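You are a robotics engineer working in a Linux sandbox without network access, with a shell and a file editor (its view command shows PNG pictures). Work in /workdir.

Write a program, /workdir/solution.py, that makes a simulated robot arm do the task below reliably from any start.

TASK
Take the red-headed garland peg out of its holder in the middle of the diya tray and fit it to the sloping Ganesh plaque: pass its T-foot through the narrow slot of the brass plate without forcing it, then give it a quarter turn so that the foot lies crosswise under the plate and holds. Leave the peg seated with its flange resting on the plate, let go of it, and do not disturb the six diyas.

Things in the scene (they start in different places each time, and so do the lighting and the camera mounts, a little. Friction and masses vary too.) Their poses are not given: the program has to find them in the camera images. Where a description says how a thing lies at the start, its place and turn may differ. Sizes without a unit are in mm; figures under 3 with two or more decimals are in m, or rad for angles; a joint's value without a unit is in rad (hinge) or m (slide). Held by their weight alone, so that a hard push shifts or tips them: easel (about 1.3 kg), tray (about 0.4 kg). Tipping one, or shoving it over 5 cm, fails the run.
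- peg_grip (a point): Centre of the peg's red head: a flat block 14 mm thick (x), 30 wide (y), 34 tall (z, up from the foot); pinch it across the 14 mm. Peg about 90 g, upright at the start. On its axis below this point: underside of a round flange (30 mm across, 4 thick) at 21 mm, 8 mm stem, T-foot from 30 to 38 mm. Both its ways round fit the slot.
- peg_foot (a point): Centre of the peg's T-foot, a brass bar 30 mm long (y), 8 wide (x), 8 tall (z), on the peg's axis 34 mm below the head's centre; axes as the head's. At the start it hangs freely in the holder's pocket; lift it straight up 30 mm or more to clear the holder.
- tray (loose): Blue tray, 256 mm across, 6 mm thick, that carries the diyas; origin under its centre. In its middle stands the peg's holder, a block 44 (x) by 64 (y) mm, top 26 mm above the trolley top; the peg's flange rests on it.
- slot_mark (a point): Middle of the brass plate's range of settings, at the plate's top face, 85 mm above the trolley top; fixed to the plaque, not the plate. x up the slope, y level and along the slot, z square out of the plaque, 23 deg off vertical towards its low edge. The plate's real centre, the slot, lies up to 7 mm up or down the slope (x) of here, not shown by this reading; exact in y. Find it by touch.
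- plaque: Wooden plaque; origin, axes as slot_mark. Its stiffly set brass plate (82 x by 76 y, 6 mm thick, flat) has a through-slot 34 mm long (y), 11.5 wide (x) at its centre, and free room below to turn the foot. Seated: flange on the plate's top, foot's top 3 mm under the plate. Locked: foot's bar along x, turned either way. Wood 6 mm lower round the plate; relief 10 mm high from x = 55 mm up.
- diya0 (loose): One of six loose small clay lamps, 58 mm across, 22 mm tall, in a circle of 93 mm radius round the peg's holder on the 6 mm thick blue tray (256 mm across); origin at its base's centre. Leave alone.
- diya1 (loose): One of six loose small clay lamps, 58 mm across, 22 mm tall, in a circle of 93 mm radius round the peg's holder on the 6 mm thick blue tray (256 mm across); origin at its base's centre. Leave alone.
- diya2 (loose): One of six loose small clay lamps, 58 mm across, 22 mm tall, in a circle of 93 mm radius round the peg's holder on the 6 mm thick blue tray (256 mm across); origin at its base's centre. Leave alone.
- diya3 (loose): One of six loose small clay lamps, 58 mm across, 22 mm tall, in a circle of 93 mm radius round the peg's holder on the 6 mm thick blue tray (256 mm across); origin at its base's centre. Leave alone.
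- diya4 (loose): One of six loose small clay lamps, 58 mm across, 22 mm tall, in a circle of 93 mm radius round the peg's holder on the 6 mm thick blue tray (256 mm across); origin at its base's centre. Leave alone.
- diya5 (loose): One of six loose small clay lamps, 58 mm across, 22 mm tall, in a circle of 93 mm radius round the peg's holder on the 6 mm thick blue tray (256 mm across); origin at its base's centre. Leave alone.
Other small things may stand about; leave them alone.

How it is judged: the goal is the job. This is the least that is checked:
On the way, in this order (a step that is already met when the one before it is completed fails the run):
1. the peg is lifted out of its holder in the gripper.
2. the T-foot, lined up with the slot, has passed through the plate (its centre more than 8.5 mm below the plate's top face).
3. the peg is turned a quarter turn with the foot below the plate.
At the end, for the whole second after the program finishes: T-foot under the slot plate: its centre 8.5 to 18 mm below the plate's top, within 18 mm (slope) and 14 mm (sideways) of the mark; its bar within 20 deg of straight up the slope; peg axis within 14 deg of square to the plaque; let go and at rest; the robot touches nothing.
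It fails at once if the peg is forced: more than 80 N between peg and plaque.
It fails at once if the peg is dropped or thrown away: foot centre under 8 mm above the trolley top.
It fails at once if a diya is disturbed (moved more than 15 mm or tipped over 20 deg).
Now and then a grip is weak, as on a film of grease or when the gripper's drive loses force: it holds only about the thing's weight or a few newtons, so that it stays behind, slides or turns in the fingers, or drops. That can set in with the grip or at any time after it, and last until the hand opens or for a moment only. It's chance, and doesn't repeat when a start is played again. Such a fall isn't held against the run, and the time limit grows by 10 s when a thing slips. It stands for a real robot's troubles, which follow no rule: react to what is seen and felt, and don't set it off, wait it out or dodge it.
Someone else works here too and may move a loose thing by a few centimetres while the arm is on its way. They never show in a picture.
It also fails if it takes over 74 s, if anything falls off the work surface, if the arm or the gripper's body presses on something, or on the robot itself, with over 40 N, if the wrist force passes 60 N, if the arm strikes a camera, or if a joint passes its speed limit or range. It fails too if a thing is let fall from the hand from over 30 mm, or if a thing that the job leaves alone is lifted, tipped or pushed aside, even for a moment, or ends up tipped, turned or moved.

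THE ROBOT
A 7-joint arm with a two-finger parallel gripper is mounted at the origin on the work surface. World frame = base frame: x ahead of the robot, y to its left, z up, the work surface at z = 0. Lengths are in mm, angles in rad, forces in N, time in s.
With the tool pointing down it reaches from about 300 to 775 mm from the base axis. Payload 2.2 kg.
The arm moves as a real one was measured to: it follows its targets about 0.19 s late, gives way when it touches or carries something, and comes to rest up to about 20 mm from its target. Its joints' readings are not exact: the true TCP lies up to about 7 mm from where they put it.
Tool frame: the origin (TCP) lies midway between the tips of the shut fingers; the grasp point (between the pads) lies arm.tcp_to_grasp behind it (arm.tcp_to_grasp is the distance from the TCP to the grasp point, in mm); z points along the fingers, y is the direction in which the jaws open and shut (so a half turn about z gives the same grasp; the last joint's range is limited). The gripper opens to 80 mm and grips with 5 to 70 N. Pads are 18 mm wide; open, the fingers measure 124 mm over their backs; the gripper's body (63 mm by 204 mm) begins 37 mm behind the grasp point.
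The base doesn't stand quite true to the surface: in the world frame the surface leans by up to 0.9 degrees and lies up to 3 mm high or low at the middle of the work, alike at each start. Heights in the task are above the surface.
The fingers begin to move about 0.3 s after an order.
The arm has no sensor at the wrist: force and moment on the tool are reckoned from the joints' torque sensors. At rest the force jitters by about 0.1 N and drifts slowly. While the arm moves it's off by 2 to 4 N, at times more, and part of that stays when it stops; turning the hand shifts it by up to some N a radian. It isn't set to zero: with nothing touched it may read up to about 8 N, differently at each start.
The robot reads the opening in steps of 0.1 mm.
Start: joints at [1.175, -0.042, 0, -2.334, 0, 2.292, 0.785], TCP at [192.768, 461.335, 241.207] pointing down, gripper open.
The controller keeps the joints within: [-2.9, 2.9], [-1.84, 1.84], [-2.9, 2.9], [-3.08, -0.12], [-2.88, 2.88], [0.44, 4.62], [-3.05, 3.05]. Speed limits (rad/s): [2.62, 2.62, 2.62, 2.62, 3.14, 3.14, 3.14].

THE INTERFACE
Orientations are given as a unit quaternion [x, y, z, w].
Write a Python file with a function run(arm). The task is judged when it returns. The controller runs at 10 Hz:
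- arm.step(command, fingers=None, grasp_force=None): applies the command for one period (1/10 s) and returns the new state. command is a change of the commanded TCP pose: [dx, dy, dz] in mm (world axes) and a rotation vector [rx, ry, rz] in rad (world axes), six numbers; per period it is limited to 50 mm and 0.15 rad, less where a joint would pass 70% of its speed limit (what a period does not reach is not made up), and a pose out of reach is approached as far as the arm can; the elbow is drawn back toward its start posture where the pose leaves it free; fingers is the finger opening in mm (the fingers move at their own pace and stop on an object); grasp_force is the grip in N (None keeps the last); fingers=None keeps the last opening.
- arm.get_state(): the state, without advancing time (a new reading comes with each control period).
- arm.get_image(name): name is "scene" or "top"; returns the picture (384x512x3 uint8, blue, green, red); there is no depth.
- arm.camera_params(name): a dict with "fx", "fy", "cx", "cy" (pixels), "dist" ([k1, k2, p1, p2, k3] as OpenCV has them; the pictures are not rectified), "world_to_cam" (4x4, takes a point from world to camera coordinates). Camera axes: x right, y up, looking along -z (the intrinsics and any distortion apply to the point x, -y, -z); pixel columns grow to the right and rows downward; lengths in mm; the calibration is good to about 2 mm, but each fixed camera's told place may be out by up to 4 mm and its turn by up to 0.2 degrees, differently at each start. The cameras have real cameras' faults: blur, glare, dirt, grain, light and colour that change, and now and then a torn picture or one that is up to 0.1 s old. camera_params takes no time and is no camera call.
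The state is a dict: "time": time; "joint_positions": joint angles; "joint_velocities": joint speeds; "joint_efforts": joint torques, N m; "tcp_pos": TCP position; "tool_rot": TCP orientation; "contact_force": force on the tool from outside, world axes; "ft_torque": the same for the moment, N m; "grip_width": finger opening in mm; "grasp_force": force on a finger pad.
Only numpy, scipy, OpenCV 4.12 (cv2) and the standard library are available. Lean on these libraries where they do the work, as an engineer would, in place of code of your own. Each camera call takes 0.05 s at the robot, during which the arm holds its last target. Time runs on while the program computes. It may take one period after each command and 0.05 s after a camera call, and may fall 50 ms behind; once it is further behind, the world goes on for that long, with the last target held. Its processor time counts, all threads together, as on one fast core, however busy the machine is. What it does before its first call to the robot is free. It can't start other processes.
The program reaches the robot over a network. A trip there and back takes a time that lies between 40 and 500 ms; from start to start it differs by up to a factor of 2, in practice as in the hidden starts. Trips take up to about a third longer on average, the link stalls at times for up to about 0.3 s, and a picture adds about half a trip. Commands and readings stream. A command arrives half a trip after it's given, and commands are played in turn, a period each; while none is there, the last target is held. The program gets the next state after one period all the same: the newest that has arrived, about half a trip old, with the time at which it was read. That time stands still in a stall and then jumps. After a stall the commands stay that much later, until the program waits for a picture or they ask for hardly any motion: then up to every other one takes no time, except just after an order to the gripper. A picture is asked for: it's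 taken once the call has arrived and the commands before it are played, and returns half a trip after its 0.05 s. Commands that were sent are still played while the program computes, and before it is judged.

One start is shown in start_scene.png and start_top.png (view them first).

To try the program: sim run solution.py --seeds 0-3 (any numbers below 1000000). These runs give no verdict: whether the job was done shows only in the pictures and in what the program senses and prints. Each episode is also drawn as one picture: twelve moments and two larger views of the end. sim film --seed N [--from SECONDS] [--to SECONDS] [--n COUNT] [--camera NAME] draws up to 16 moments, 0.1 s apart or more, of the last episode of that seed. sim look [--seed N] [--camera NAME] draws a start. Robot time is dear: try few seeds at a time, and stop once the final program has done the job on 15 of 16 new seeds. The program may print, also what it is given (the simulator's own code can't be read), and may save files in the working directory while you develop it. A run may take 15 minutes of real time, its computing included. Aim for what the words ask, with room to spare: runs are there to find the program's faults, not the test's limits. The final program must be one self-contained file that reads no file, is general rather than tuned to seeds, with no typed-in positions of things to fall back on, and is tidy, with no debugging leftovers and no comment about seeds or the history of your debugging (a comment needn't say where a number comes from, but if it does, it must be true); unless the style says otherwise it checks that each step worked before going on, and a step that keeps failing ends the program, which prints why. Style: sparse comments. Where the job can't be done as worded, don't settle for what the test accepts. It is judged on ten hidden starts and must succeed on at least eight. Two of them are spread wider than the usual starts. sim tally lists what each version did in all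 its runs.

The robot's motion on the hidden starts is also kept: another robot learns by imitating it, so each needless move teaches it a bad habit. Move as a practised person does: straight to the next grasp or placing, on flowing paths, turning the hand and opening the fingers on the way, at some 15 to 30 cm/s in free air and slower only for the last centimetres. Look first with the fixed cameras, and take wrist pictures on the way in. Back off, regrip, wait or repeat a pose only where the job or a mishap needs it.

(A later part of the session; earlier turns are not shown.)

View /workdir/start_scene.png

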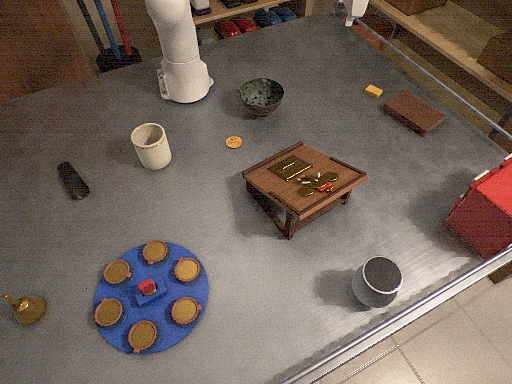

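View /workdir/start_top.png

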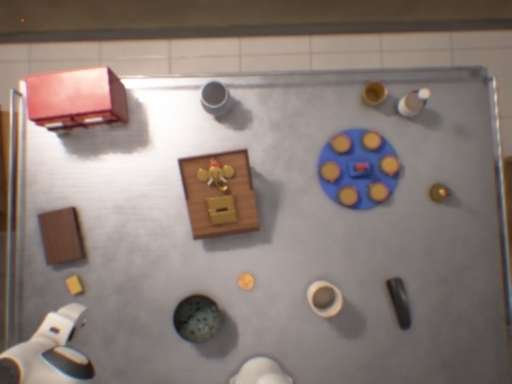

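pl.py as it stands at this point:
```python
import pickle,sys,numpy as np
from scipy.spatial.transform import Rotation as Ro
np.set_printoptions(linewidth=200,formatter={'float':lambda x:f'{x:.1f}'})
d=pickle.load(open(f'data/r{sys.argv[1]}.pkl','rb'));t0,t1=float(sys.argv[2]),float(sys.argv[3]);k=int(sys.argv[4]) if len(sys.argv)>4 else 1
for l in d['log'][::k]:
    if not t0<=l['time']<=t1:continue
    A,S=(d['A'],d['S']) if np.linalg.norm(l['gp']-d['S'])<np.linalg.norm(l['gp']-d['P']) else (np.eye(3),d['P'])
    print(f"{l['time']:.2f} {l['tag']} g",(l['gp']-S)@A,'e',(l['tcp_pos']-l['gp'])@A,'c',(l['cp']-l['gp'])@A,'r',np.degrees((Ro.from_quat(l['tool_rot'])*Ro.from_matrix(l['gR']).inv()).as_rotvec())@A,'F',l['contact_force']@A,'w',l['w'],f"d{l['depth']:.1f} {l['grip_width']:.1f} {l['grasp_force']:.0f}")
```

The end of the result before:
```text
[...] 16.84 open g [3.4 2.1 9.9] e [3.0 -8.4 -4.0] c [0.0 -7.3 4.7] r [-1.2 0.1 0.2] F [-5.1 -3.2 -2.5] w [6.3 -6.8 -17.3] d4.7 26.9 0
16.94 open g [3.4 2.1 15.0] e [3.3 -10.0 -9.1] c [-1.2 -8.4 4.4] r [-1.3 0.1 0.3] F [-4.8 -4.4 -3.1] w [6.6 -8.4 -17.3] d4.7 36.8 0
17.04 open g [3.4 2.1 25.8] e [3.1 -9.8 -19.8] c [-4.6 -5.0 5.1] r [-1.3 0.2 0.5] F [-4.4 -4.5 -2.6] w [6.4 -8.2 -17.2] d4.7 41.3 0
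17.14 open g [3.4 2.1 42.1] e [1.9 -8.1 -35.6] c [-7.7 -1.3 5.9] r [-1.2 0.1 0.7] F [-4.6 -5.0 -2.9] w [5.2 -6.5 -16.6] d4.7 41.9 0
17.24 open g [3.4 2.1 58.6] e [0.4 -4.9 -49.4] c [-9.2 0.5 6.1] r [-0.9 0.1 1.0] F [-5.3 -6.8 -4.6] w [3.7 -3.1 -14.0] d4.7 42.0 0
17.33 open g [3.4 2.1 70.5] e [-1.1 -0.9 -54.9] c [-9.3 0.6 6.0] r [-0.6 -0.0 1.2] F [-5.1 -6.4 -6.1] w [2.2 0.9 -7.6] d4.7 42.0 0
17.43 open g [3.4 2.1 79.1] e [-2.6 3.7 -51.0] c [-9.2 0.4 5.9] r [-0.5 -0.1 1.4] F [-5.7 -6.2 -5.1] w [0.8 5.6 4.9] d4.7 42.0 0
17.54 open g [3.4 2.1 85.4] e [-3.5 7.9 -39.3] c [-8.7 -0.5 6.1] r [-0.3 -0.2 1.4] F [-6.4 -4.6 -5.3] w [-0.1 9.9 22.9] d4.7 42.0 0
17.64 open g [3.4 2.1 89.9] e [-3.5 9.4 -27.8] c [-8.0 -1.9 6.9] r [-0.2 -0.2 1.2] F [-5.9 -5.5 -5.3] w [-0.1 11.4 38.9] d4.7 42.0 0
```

```bash
cd /workdir; ls; python3 pl.py 26132 2.6 5.8;python3 pl.py 26132 7.4 15
```

View /workdir/pics/film_12_0.png

View /workdir/pics/film_12_1.png

```text
cap.py
common.py
data
dbg.py
dev.py
e1.py
f.py
id2.py
idn.py
m_scene.png
m_top.png
mont.py
motion.py
pics
pl.py
sn.py
start_scene.png
start_top.png
tv.py
vision.py
z.py
z0.png
z1.png
2.62 app g [-3.7 1.8 90.6] e [-36.6 9.1 58.1] c [7.3 3.9 -1.4] r [-0.5 -0.6 -1.2] F [1.6 0.1 0.8] w None d0.0 42.0 0
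2.73 app g [-1.1 0.5 72.2] e [-22.2 4.6 56.2] c [7.2 3.6 -1.7] r [-0.5 -0.6 -0.8] F [0.2 -0.2 0.4] w None d0.0 42.0 0
2.83 app g [-0.2 0.1 58.3] e [-12.6 0.7 46.1] c [7.0 3.4 -2.0] r [-0.6 -0.5 -0.7] F [1.6 -0.6 1.1] w None d0.0 42.0 0
2.92 app g [0.0 0.0 48.2] e [-6.9 -1.5 31.9] c [6.9 2.8 -2.2] r [-0.7 -0.3 -0.6] F [1.2 -0.9 -0.5] w None d0.0 42.0 0
3.17 down g [0.0 0.0 39.2] e [-2.7 -0.8 3.4] c [6.9 2.2 -2.4] r [-0.6 -0.1 -0.6] F [1.5 -0.5 -0.7] w None d0.0 42.0 0
3.27 down g [0.0 0.0 29.4] e [-2.0 -0.0 9.7] c [6.6 2.5 -2.4] r [-0.6 -0.1 -0.5] F [1.2 -0.9 0.5] w None d0.0 42.0 0
3.38 down g [0.0 0.0 19.7] e [-1.3 0.9 18.1] c [6.5 2.8 -2.1] r [-0.5 -0.2 -0.5] F [0.4 -0.4 1.5] w None d0.0 42.0 0
3.47 down g [0.0 0.0 11.1] e [-1.3 1.4 22.7] c [6.5 2.7 -2.1] r [-0.3 -0.2 -0.5] F [1.2 -0.7 2.1] w None d0.0 42.0 0
3.57 down g [0.0 0.0 4.9] e [-1.7 1.5 20.8] c [6.7 1.9 -2.3] r [-0.1 -0.2 -0.6] F [2.1 -0.0 1.0] w None d0.0 42.0 0
3.67 down g [0.0 0.0 0.5] e [-2.3 1.3 15.2] c [7.0 0.9 -2.7] r [0.1 -0.1 -0.6] F [1.2 -0.4 1.2] w None d0.0 42.0 0
3.77 down g [0.0 0.0 -2.8] e [-2.6 0.8 9.0] c [7.1 0.8 -3.1] r [0.1 -0.0 -0.7] F [0.8 1.7 -1.3] w None d0.0 42.0 0
3.88 down g [0.0 0.0 -5.1] e [-2.5 0.2 3.7] c [7.3 0.7 -3.3] r [-0.0 -0.0 -0.5] F [0.7 0.0 0.7] w None d0.0 42.0 0
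3.97 down g [0.0 0.0 -6.8] e [-2.2 0.1 1.1] c [7.6 0.7 -3.1] r [-0.1 -0.0 -0.4] F [1.2 -0.2 1.3] w None d0.0 42.0 0
4.07 down g [0.0 0.0 -6.8] e [-1.8 0.3 -1.7] c [6.9 0.5 -2.8] r [-0.1 -0.0 -0.2] F [0.6 0.6 0.3] w None d0.0 42.0 0
4.17 grip g [0.0 0.0 -6.8] e [-1.3 0.3 -3.3] c [6.7 0.4 -1.3] r [-0.1 -0.1 -0.1] F [0.7 0.3 0.1] w None d0.0 42.0 0
4.27 grip g [0.0 0.0 -6.8] e [-0.9 0.2 -3.9] c [6.7 0.4 0.6] r [-0.1 -0.0 -0.0] F [0.5 -0.1 -0.2] w None d0.0 42.0 0
4.37 grip g [0.0 0.0 -6.8] e [-0.3 0.3 -3.5] c [7.0 0.5 3.4] r [-0.0 -0.1 0.0] F [-0.7 0.2 -1.1] w None d0.0 42.0 0
4.47 grip g [0.0 0.0 -6.8] e [0.7 0.4 -2.5] c [7.2 0.7 6.3] r [0.1 -0.2 0.0] F [-0.8 -1.0 -1.8] w None d0.0 41.3 0
4.57 grip g [0.0 0.0 -6.8] e [2.0 0.7 -1.3] c [6.7 0.5 8.5] r [0.2 -0.3 0.0] F [0.1 -0.7 -2.5] w None d0.0 33.6 0
4.67 grip g [0.0 0.0 -6.8] e [3.3 1.0 0.0] c [5.3 0.1 9.7] r [0.3 -0.5 0.1] F [-0.4 -0.6 -1.8] w None d0.0 23.8 0
4.77 grip g [0.0 0.0 -6.8] e [4.5 1.3 1.1] c [2.9 -0.8 9.8] r [0.4 -0.6 0.1] F [0.2 -0.1 -2.5] w None d0.0 14.0 32
4.87 lift g [0.0 0.0 -1.0] e [4.7 1.2 -4.5] c [-4.3 -3.6 6.0] r [0.4 -0.6 0.1] F [0.3 -0.4 -1.9] w [107.7 333.3 -126.8] d5.0 13.7 59
4.97 lift g [0.0 -0.0 10.6] e [4.3 0.8 -16.3] c [-6.1 -4.1 4.4] r [0.4 -0.5 0.2] F [2.1 -0.4 -1.3] w [107.2 333.1 -126.8] d5.0 13.7 59
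5.07 lift g [0.0 0.0 27.9] e [3.4 -0.1 -33.4] c [-6.4 -3.8 4.2] r [0.3 -0.2 0.2] F [2.3 -0.0 -2.4] w [106.0 332.4 -126.0] d5.0 13.7 59
5.17 lift g [0.0 0.0 51.0] e [2.2 -1.2 -53.2] c [-6.4 -3.3 4.2] r [0.1 0.3 0.3] F [2.4 0.7 -3.4] w [105.7 331.6 -122.4] d5.0 13.7 59
5.27 lift g [0.0 0.0 78.1] e [2.3 -1.2 -71.3] c [-6.3 -3.4 4.4] r [0.1 0.7 0.4] F [1.6 0.3 -4.9] w [109.2 331.6 -114.1] d5.0 13.7 59
5.37 lift g [-0.8 -3.4 105.0] e [3.7 3.0 -80.4] c [-6.3 -3.3 4.2] r [0.4 1.6 0.3] F [1.0 -0.1 -3.7] w [116.6 332.2 -98.0] d5.0 13.7 59
5.47 lift g [-5.0 -20.8 125.2] e [9.3 21.0 -75.2] c [4.5 -10.0 7.2] r [1.0 2.9 0.1] F [1.4 -0.3 -4.3] w [128.0 332.2 -75.3] d5.0 13.7 59
5.57 lift g [-10.6 -44.5 137.3] e [17.5 44.0 -57.5] c [5.1 -12.0 7.0] r [1.8 3.8 -0.2] F [1.3 0.8 -3.4] w [142.0 330.7 -48.9] d5.0 13.7 59
5.67 lift g [-16.7 -70.1 144.7] e [27.4 61.1 -35.8] c [4.8 -12.0 6.8] r [2.5 4.2 -0.7] F [1.7 2.1 -2.0] w [155.4 321.0 -23.1] d5.0 13.7 59
5.77 lift g [-23.0 -96.3 149.3] e [34.2 65.9 -18.3] c [4.4 -12.0 6.6] r [3.0 4.9 -1.9] F [1.3 1.5 -0.9] w [160.1 299.5 -1.3] d5.0 13.7 59
7.47 lift g [13.0 -1.6 42.3] e [-0.9 6.3 5.4] c [9.7 -0.2 -3.5] r [0.5 0.1 -0.2] F [-1.8 0.8 0.6] w [12.1 9.6 13.5] d5.0 13.7 59
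7.57 touch g [13.0 -1.6 40.7] e [0.7 8.0 1.8] c [8.6 -3.8 -2.8] r [0.6 0.1 -0.0] F [-0.4 1.2 1.6] w [13.6 11.3 8.2] d5.0 13.7 59
7.67 touch g [13.0 -1.6 39.1] e [1.2 7.0 0.1] c [8.4 -4.9 -2.8] r [0.5 0.1 -0.1] F [0.7 0.6 0.7] w [14.1 10.3 5.0] d5.0 13.7 59
7.77 touch g [13.0 -1.6 37.5] e [0.9 4.4 -0.0] c [8.2 -5.9 -2.8] r [0.4 0.1 -0.2] F [1.6 1.5 1.8] w [13.8 7.6 3.2] d5.0 13.7 59
7.87 touch g [13.0 -1.6 35.9] e [0.5 1.7 0.5] c [8.1 -6.5 -2.8] r [0.2 0.0 -0.3] F [0.8 1.4 0.4] w [13.5 4.8 2.1] d5.0 13.7 59
7.97 touch g [13.0 -1.6 34.3] e [0.1 -0.3 0.9] c [8.0 -6.7 -2.7] r [0.1 0.0 -0.3] F [1.4 0.5 1.0] w [13.1 2.8 0.9] d5.0 13.7 59
8.07 touch g [13.0 -1.6 32.7] e [-0.0 -1.2 1.2] c [8.0 -6.7 -2.7] r [0.1 -0.0 -0.3] F [0.8 1.4 2.4] w [13.0 1.8 -0.4] d5.0 13.7 59
8.17 touch g [13.0 -1.6 31.1] e [0.4 -2.2 2.5] c [8.0 -6.5 -2.7] r [0.0 -0.2 -0.3] F [1.1 2.0 3.8] w [13.5 0.8 -0.7] d5.0 13.7 59
8.28 touch g [13.0 -1.6 29.5] e [0.8 -2.8 4.1] c [7.9 -6.2 -2.7] r [-0.0 -0.2 -0.2] F [-0.2 2.4 4.9] w [14.0 0.2 -0.7] d5.0 13.7 59
8.38 sx g [11.6 -1.6 33.6] e [2.4 -3.1 -0.1] c [1.8 -2.3 -0.3] r [-0.1 -0.3 -0.2] F [-0.5 2.0 6.3] w [14.2 -0.1 -0.8] d5.0 13.7 59
8.47 sx g [10.2 -1.6 33.5] e [4.0 -3.1 0.0] c [2.5 -1.8 0.5] r [-0.1 -0.3 -0.2] F [-0.7 2.2 5.5] w [14.4 -0.2 -0.8] d4.6 13.7 59
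8.57 sx g [8.8 -1.6 33.5] e [5.4 -3.1 0.1] c [2.4 -1.4 1.0] r [-0.1 -0.3 -0.3] F [0.0 1.6 4.5] w [14.4 -0.1 -0.7] d4.1 13.7 59
8.67 sx g [7.4 -1.6 33.6] e [6.6 -2.9 0.1] c [2.0 -0.9 1.2] r [-0.1 -0.4 -0.3] F [0.2 1.2 3.8] w [14.2 0.0 -0.6] d3.9 13.7 59
8.77 sx g [6.0 -1.6 33.7] e [7.2 -2.6 -0.1] c [1.4 -0.5 1.2] r [-0.1 -0.4 -0.2] F [1.1 1.6 3.6] w [13.5 0.3 -0.7] d3.9 13.7 59
8.87 sx g [4.6 -1.6 33.6] e [7.6 -2.4 -0.1] c [0.8 -0.2 1.0] r [-0.2 -0.5 -0.2] F [1.0 1.4 5.0] w [12.4 0.5 -0.9] d4.1 13.7 59
8.97 sx g [3.2 -1.6 33.5] e [7.6 -2.3 -0.2] c [0.1 0.2 1.0] r [-0.2 -0.5 -0.1] F [0.8 1.3 4.1] w [11.1 0.6 -1.0] d4.1 13.7 59
9.07 sx g [1.8 -1.6 33.3] e [7.1 -2.1 -0.3] c [-0.6 0.5 1.1] r [-0.2 -0.4 -0.1] F [1.8 -0.2 0.7] w [9.1 0.8 -1.3] d4.0 13.7 59
9.17 sx g [0.4 -1.6 33.0] e [5.0 -0.8 -1.4] c [-1.2 0.8 0.6] r [-0.0 -0.1 -0.1] F [1.5 -0.7 1.0] w [5.4 2.1 -2.7] d4.5 13.7 59
9.27 sy g [4.4 -0.1 31.6] e [0.2 -1.2 -0.3] c [4.3 -2.9 -3.4] r [0.0 -0.3 0.0] F [3.2 0.0 0.7] w [4.8 3.3 -3.1] d5.6 13.7 59
9.37 sy g [4.4 1.4 31.2] e [0.2 -2.1 -0.0] c [-0.6 -1.6 -6.1] r [0.0 -0.3 0.1] F [3.0 0.0 1.1] w [4.8 3.9 -3.1] d6.6 13.7 59
9.47 sy g [4.4 2.9 31.2] e [0.3 -2.8 -0.6] c [-6.3 -0.0 -8.0] r [0.0 -0.3 0.1] F [3.0 -0.9 1.1] w [4.9 4.8 -3.8] d7.6 13.7 59
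9.57 sy g [4.4 4.4 30.5] e [0.3 -2.2 -1.6] c [-9.8 0.5 -11.4] r [0.1 -0.2 0.1] F [5.0 -0.3 2.1] w [4.9 6.9 -5.3] d8.6 13.7 59
9.68 sy g [4.4 5.9 29.0] e [0.1 -1.3 -1.9] c [-13.1 0.6 -17.1] r [0.2 -0.1 0.2] F [5.4 -0.6 2.0] w [4.6 9.3 -7.2] d9.4 13.7 59
9.77 sy g [4.4 7.4 27.1] e [-0.7 -0.7 -2.4] c [-9.8 -0.3 -16.9] r [0.2 0.1 0.2] F [4.0 1.1 9.7] w [3.6 11.5 -9.6] d10.0 13.7 59
9.88 sy g [4.4 8.9 24.7] e [-0.6 -1.2 -0.7] c [-5.0 -1.8 -14.6] r [0.2 0.2 0.3] F [1.3 1.1 11.2] w [3.7 12.4 -10.3] d9.5 13.7 59
9.97 sy g [4.4 10.4 24.0] e [-0.3 -2.5 -0.2] c [-5.7 -1.8 -13.0] r [0.1 0.1 0.2] F [-0.8 1.5 12.2] w [4.0 12.5 -10.5] d7.6 13.7 59
10.07 sy g [4.4 11.9 23.8] e [-0.1 -3.9 -0.2] c [-8.8 -1.2 -11.9] r [0.0 0.0 0.1] F [-1.2 1.5 12.6] w [4.3 12.6 -10.7] d5.4 13.7 59
10.17 sy g [4.4 13.4 23.6] e [-0.1 -5.0 -0.2] c [-12.6 -0.2 -10.6] r [-0.0 0.0 0.0] F [0.4 0.5 11.0] w [4.4 13.0 -10.9] d3.0 13.7 59
10.27 sy g [4.4 14.9 23.4] e [-1.2 -4.1 -3.0] c [-14.9 0.7 -11.1] r [0.0 0.2 0.1] F [3.6 -1.4 1.6] w [3.1 15.4 -13.8] d3.0 13.7 59
10.38 up g [4.4 8.5 20.6] e [-2.2 3.8 -2.0] c [-0.9 -2.7 -8.0] r [-0.8 0.3 0.2] F [4.5 -1.0 6.6] w [2.2 5.1 -3.6] d3.0 13.7 59
10.47 up g [4.4 7.7 18.8] e [-2.2 4.8 -0.2] c [7.7 -3.2 3.6] r [-2.9 0.3 0.2] F [4.5 0.1 5.8] w [2.2 5.3 -3.4] d3.0 13.7 59
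10.57 up g [4.4 6.5 19.2] e [-1.4 5.6 -0.9] c [8.2 -2.2 3.4] r [-5.5 0.1 0.2] F [-0.8 1.7 9.7] w [3.0 5.1 -3.7] d3.0 13.7 59
10.67 up g [4.4 5.2 19.2] e [0.3 6.4 -1.4] c [8.6 -1.7 3.4] r [-7.7 -0.2 0.0] F [-1.3 1.3 8.0] w [4.8 5.0 -4.4] d3.0 13.7 59
10.77 up g [4.4 3.9 18.6] e [1.6 6.9 -1.5] c [8.8 -2.8 4.1] r [-8.9 -0.2 0.0] F [-1.5 1.7 8.3] w [6.1 4.9 -5.3] d3.0 13.7 59
10.88 up g [4.4 2.7 17.9] e [1.8 6.4 -0.7] c [9.1 -3.8 4.9] r [-8.6 0.1 0.1] F [1.0 2.3 4.5] w [6.2 4.6 -5.6] d3.0 13.7 59
10.97 up g [4.4 1.9 17.6] e [1.3 4.9 0.1] c [9.2 -4.4 5.5] r [-7.8 0.2 -0.1] F [1.7 2.4 -0.9] w [5.7 3.4 -5.2] d3.0 13.7 59
11.07 up g [4.4 1.6 18.0] e [1.5 2.1 1.6] c [7.0 -4.3 2.5] r [-5.8 0.3 -0.3] F [1.3 1.5 -2.0] w [5.8 1.4 -3.5] d3.7 13.7 59
11.17 up g [4.4 1.6 19.7] e [1.4 -1.6 1.8] c [6.9 -4.3 2.8] r [-3.5 0.3 -0.4] F [1.5 2.4 -0.2] w [5.7 -1.4 -1.7] d5.5 13.7 59
11.27 up g [4.4 1.6 21.5] e [1.2 -2.4 0.3] c [3.1 -2.3 -0.2] r [-2.0 0.3 -0.3] F [-0.2 1.0 -1.3] w [5.5 -1.6 -1.4] d7.1 13.7 59
11.37 up g [4.4 1.6 21.8] e [1.0 -2.6 -0.4] c [1.3 -1.1 -3.2] r [-1.3 0.2 -0.3] F [1.3 0.1 -1.2] w [5.4 -1.5 -1.8] d8.6 13.7 59
11.47 up g [4.4 1.6 21.4] e [0.7 -2.0 -0.4] c [-0.3 -0.1 -6.6] r [-0.9 0.1 -0.2] F [2.4 -1.1 -0.5] w [5.1 -0.7 -2.2] d10.0 13.7 59
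11.57 turn g [4.4 1.6 21.0] e [0.5 -0.5 -1.0] c [0.6 2.1 -7.5] r [-0.5 0.1 0.5] F [3.1 -1.3 -0.5] w [4.9 0.9 -3.2] d10.0 13.7 59
11.67 turn g [4.4 1.6 20.0] e [-0.0 1.1 -2.0] c [-0.3 -0.9 -9.1] r [-0.2 0.1 2.4] F [2.1 -2.4 0.1] w [4.3 2.6 -5.2] d10.0 13.7 59
11.78 turn g [4.4 1.6 18.0] e [0.1 2.1 -1.5] c [-0.7 -1.2 -12.6] r [0.1 0.1 4.9] F [0.3 -0.0 4.4] w [4.5 3.7 -6.7] d10.0 13.7 59
11.88 turn g [4.4 1.6 16.5] e [0.1 1.0 -0.0] c [-0.8 -1.3 -13.6] r [0.2 -0.1 7.6] F [1.4 -0.2 5.8] w [4.6 2.7 -6.7] d10.0 13.7 59
11.97 turn g [4.4 1.6 16.5] e [0.3 0.0 -0.0] c [4.6 -3.8 -6.2] r [0.4 -0.3 10.5] F [1.9 0.4 8.0] w [4.9 1.8 -6.8] d9.4 13.7 59
12.07 turn g [4.4 1.6 16.4] e [0.9 -1.0 -0.0] c [9.0 -5.9 0.5] r [0.4 -0.5 12.8] F [-0.5 0.9 13.5] w [5.6 0.8 -6.8] d8.4 13.7 59
12.17 turn g [4.4 1.6 16.4] e [2.1 -3.1 0.1] c [9.2 -5.8 2.8] r [0.3 -0.7 14.7] F [-1.1 1.5 6.6] w [6.8 -1.4 -6.7] d6.1 13.7 59
12.27 turn g [4.4 1.6 16.5] e [3.5 -5.5 0.1] c [7.7 -4.6 4.1] r [0.0 -0.8 16.2] F [-1.6 0.8 5.9] w [8.2 -3.9 -6.6] d4.1 13.7 59
12.37 turn g [4.4 1.6 16.6] e [4.3 -7.0 0.0] c [4.5 -2.2 3.5] r [-0.2 -1.0 17.3] F [-2.4 -0.3 3.7] w [9.2 -5.4 -6.5] d3.2 13.7 59
12.47 turn g [4.4 1.6 16.7] e [4.3 -7.4 0.0] c [1.1 0.3 2.0] r [-0.3 -1.0 17.6] F [-0.9 -0.0 4.3] w [9.1 -5.9 -6.5] d3.0 13.7 59
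12.57 turn g [4.4 1.6 16.7] e [4.8 -7.0 -0.0] c [-1.0 1.7 1.0] r [-0.4 -1.1 18.5] F [0.6 -1.1 4.5] w [9.7 -5.5 -6.5] d3.0 13.7 59
12.67 turn g [4.4 1.6 16.7] e [5.4 -5.7 -0.0] c [-2.7 2.8 0.2] r [-0.5 -1.1 18.6] F [1.9 -2.4 4.6] w [10.3 -4.2 -6.6] d3.0 13.7 59
12.78 turn g [4.4 1.6 16.6] e [6.1 -4.2 -0.0] c [-3.9 3.6 -0.4] r [-0.5 -1.1 17.8] F [1.0 -4.0 2.9] w [11.1 -2.7 -6.6] d3.0 13.7 59
12.87 turn g [4.4 1.6 16.6] e [6.7 -3.2 0.0] c [-4.9 4.3 -0.8] r [-0.5 -1.1 17.7] F [2.2 -3.7 3.4] w [11.6 -1.7 -6.6] d3.0 13.7 59
12.97 turn g [4.4 1.6 16.6] e [6.8 -2.5 0.1] c [-6.0 4.9 -1.3] r [-0.6 -1.1 16.7] F [2.0 -4.6 3.7] w [11.7 -1.0 -6.4] d3.0 13.7 59
13.07 turn g [4.4 1.6 16.8] e [6.6 -1.9 0.2] c [-6.2 5.0 -1.3] r [-0.6 -1.1 15.3] F [2.0 -4.1 4.0] w [11.5 -0.5 -6.2] d3.0 13.7 59
13.17 turn g [4.4 1.6 17.0] e [6.4 -1.4 0.2] c [-6.0 5.0 -1.3] r [-0.6 -1.1 13.5] F [1.1 -5.1 4.5] w [11.3 0.0 -6.0] d3.0 13.7 59
13.27 turn g [4.4 1.6 17.2] e [6.2 -1.0 0.2] c [-5.9 5.0 -1.2] r [-0.6 -1.0 11.4] F [2.5 -3.9 3.7] w [11.0 0.4 -5.7] d3.0 13.7 59
13.37 turn g [4.4 1.6 17.5] e [5.9 -0.7 0.1] c [-5.8 5.0 -1.1] r [-0.6 -1.0 8.9] F [2.0 -4.7 3.7] w [10.8 0.6 -5.7] d3.0 13.7 59
13.47 turn g [4.4 1.6 17.5] e [5.9 -0.6 0.1] c [-5.3 5.3 -1.1] r [-0.6 -1.0 6.0] F [2.3 -3.4 3.8] w [10.7 0.8 -5.5] d3.0 13.7 59
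13.57 turn g [4.4 1.6 17.7] e [5.7 -0.5 0.0] c [-6.7 2.3 -0.4] r [-0.6 -1.0 3.5] F [1.4 -4.1 2.9] w [10.6 0.9 -5.5] d3.0 13.7 59
13.67 turn g [4.4 1.6 17.7] e [5.7 -0.5 0.0] c [-8.3 0.2 0.2] r [-0.6 -1.0 2.1] F [1.4 -3.6 2.6] w [10.6 0.9 -5.5] d3.0 13.7 59
13.77 turn g [4.4 1.6 17.7] e [5.6 -0.6 0.0] c [-9.4 -0.4 0.2] r [-0.6 -0.9 1.4] F [1.3 -2.3 1.6] w [10.5 0.8 -5.4] d3.1 13.7 59
13.87 turn g [4.4 1.6 17.8] e [5.3 -0.8 0.2] c [-11.2 -2.2 0.1] r [-0.6 -0.9 0.8] F [1.2 -1.3 1.8] w [10.1 0.5 -5.3] d3.5 13.7 59
13.97 open g [4.4 1.6 17.8] e [5.0 -1.0 0.3] c [-12.8 -3.5 3.7] r [-0.5 -0.8 0.3] F [1.2 -0.7 2.6] w [9.7 0.4 -5.2] d3.5 13.7 59
14.07 open g [4.4 1.6 17.8] e [4.6 -1.3 0.4] c [-13.5 -3.3 3.7] r [-0.4 -0.8 -0.1] F [1.1 -0.4 2.6] w [9.4 0.1 -5.0] d3.5 13.7 59
14.17 open g [4.4 1.6 17.8] e [3.9 -1.6 0.8] c [-14.2 -3.1 3.6] r [-0.3 -0.6 -0.5] F [1.3 0.2 2.6] w [8.6 -0.2 -4.6] d3.5 13.7 59
14.28 open g [4.4 1.6 17.8] e [2.8 -2.2 1.1] c [-14.8 -2.8 3.5] r [-0.1 -0.5 -0.8] F [-2.5 -0.3 1.1] w [7.4 -0.7 -4.3] d3.5 14.9 0
14.37 open g [4.4 1.6 17.8] e [-3.1 -2.5 -0.4] c [-14.7 -1.5 3.2] r [0.3 0.2 -1.0] F [-4.4 -0.4 0.5] w [1.2 -0.8 -5.9] d3.5 22.2 0
14.47 open g [4.4 1.6 17.8] e [-9.2 -3.7 -1.7] c [-10.4 3.4 3.2] r [0.4 0.8 -1.1] F [-4.3 -1.0 -0.3] w [-5.1 -2.0 -7.1] d3.5 31.8 0
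14.57 open g [4.4 1.6 22.9] e [-12.0 -4.3 -7.4] c [-8.6 8.0 2.4] r [0.4 1.1 -1.0] F [-3.6 -1.0 -0.1] w [-8.0 -2.5 -7.7] d3.5 40.4 0
14.68 open g [4.4 1.6 33.6] e [-11.2 -2.5 -18.4] c [-7.1 8.5 2.7] r [0.5 1.1 -0.7] F [-4.1 -1.7 0.4] w [-7.2 -0.6 -8.0] d3.5 41.8 0
14.77 open g [4.4 1.6 50.0] e [-9.1 0.9 -35.0] c [-6.8 7.7 2.9] r [0.7 1.0 -0.4] F [-6.2 -2.5 -0.4] w [-5.0 2.8 -8.2] d3.5 41.9 0
14.87 open g [4.4 1.6 66.5] e [-5.8 3.6 -48.3] c [-6.9 6.6 3.1] r [0.8 0.8 -0.2] F [-6.0 -0.8 -2.3] w [-1.7 5.5 -5.1] d3.5 42.0 0
14.97 open g [4.4 1.6 78.4] e [-2.7 3.9 -51.1] c [-7.7 4.4 3.4] r [0.8 0.7 -0.1] F [-5.1 -2.2 -1.7] w [1.5 5.8 4.0] d3.5 42.0 0
```

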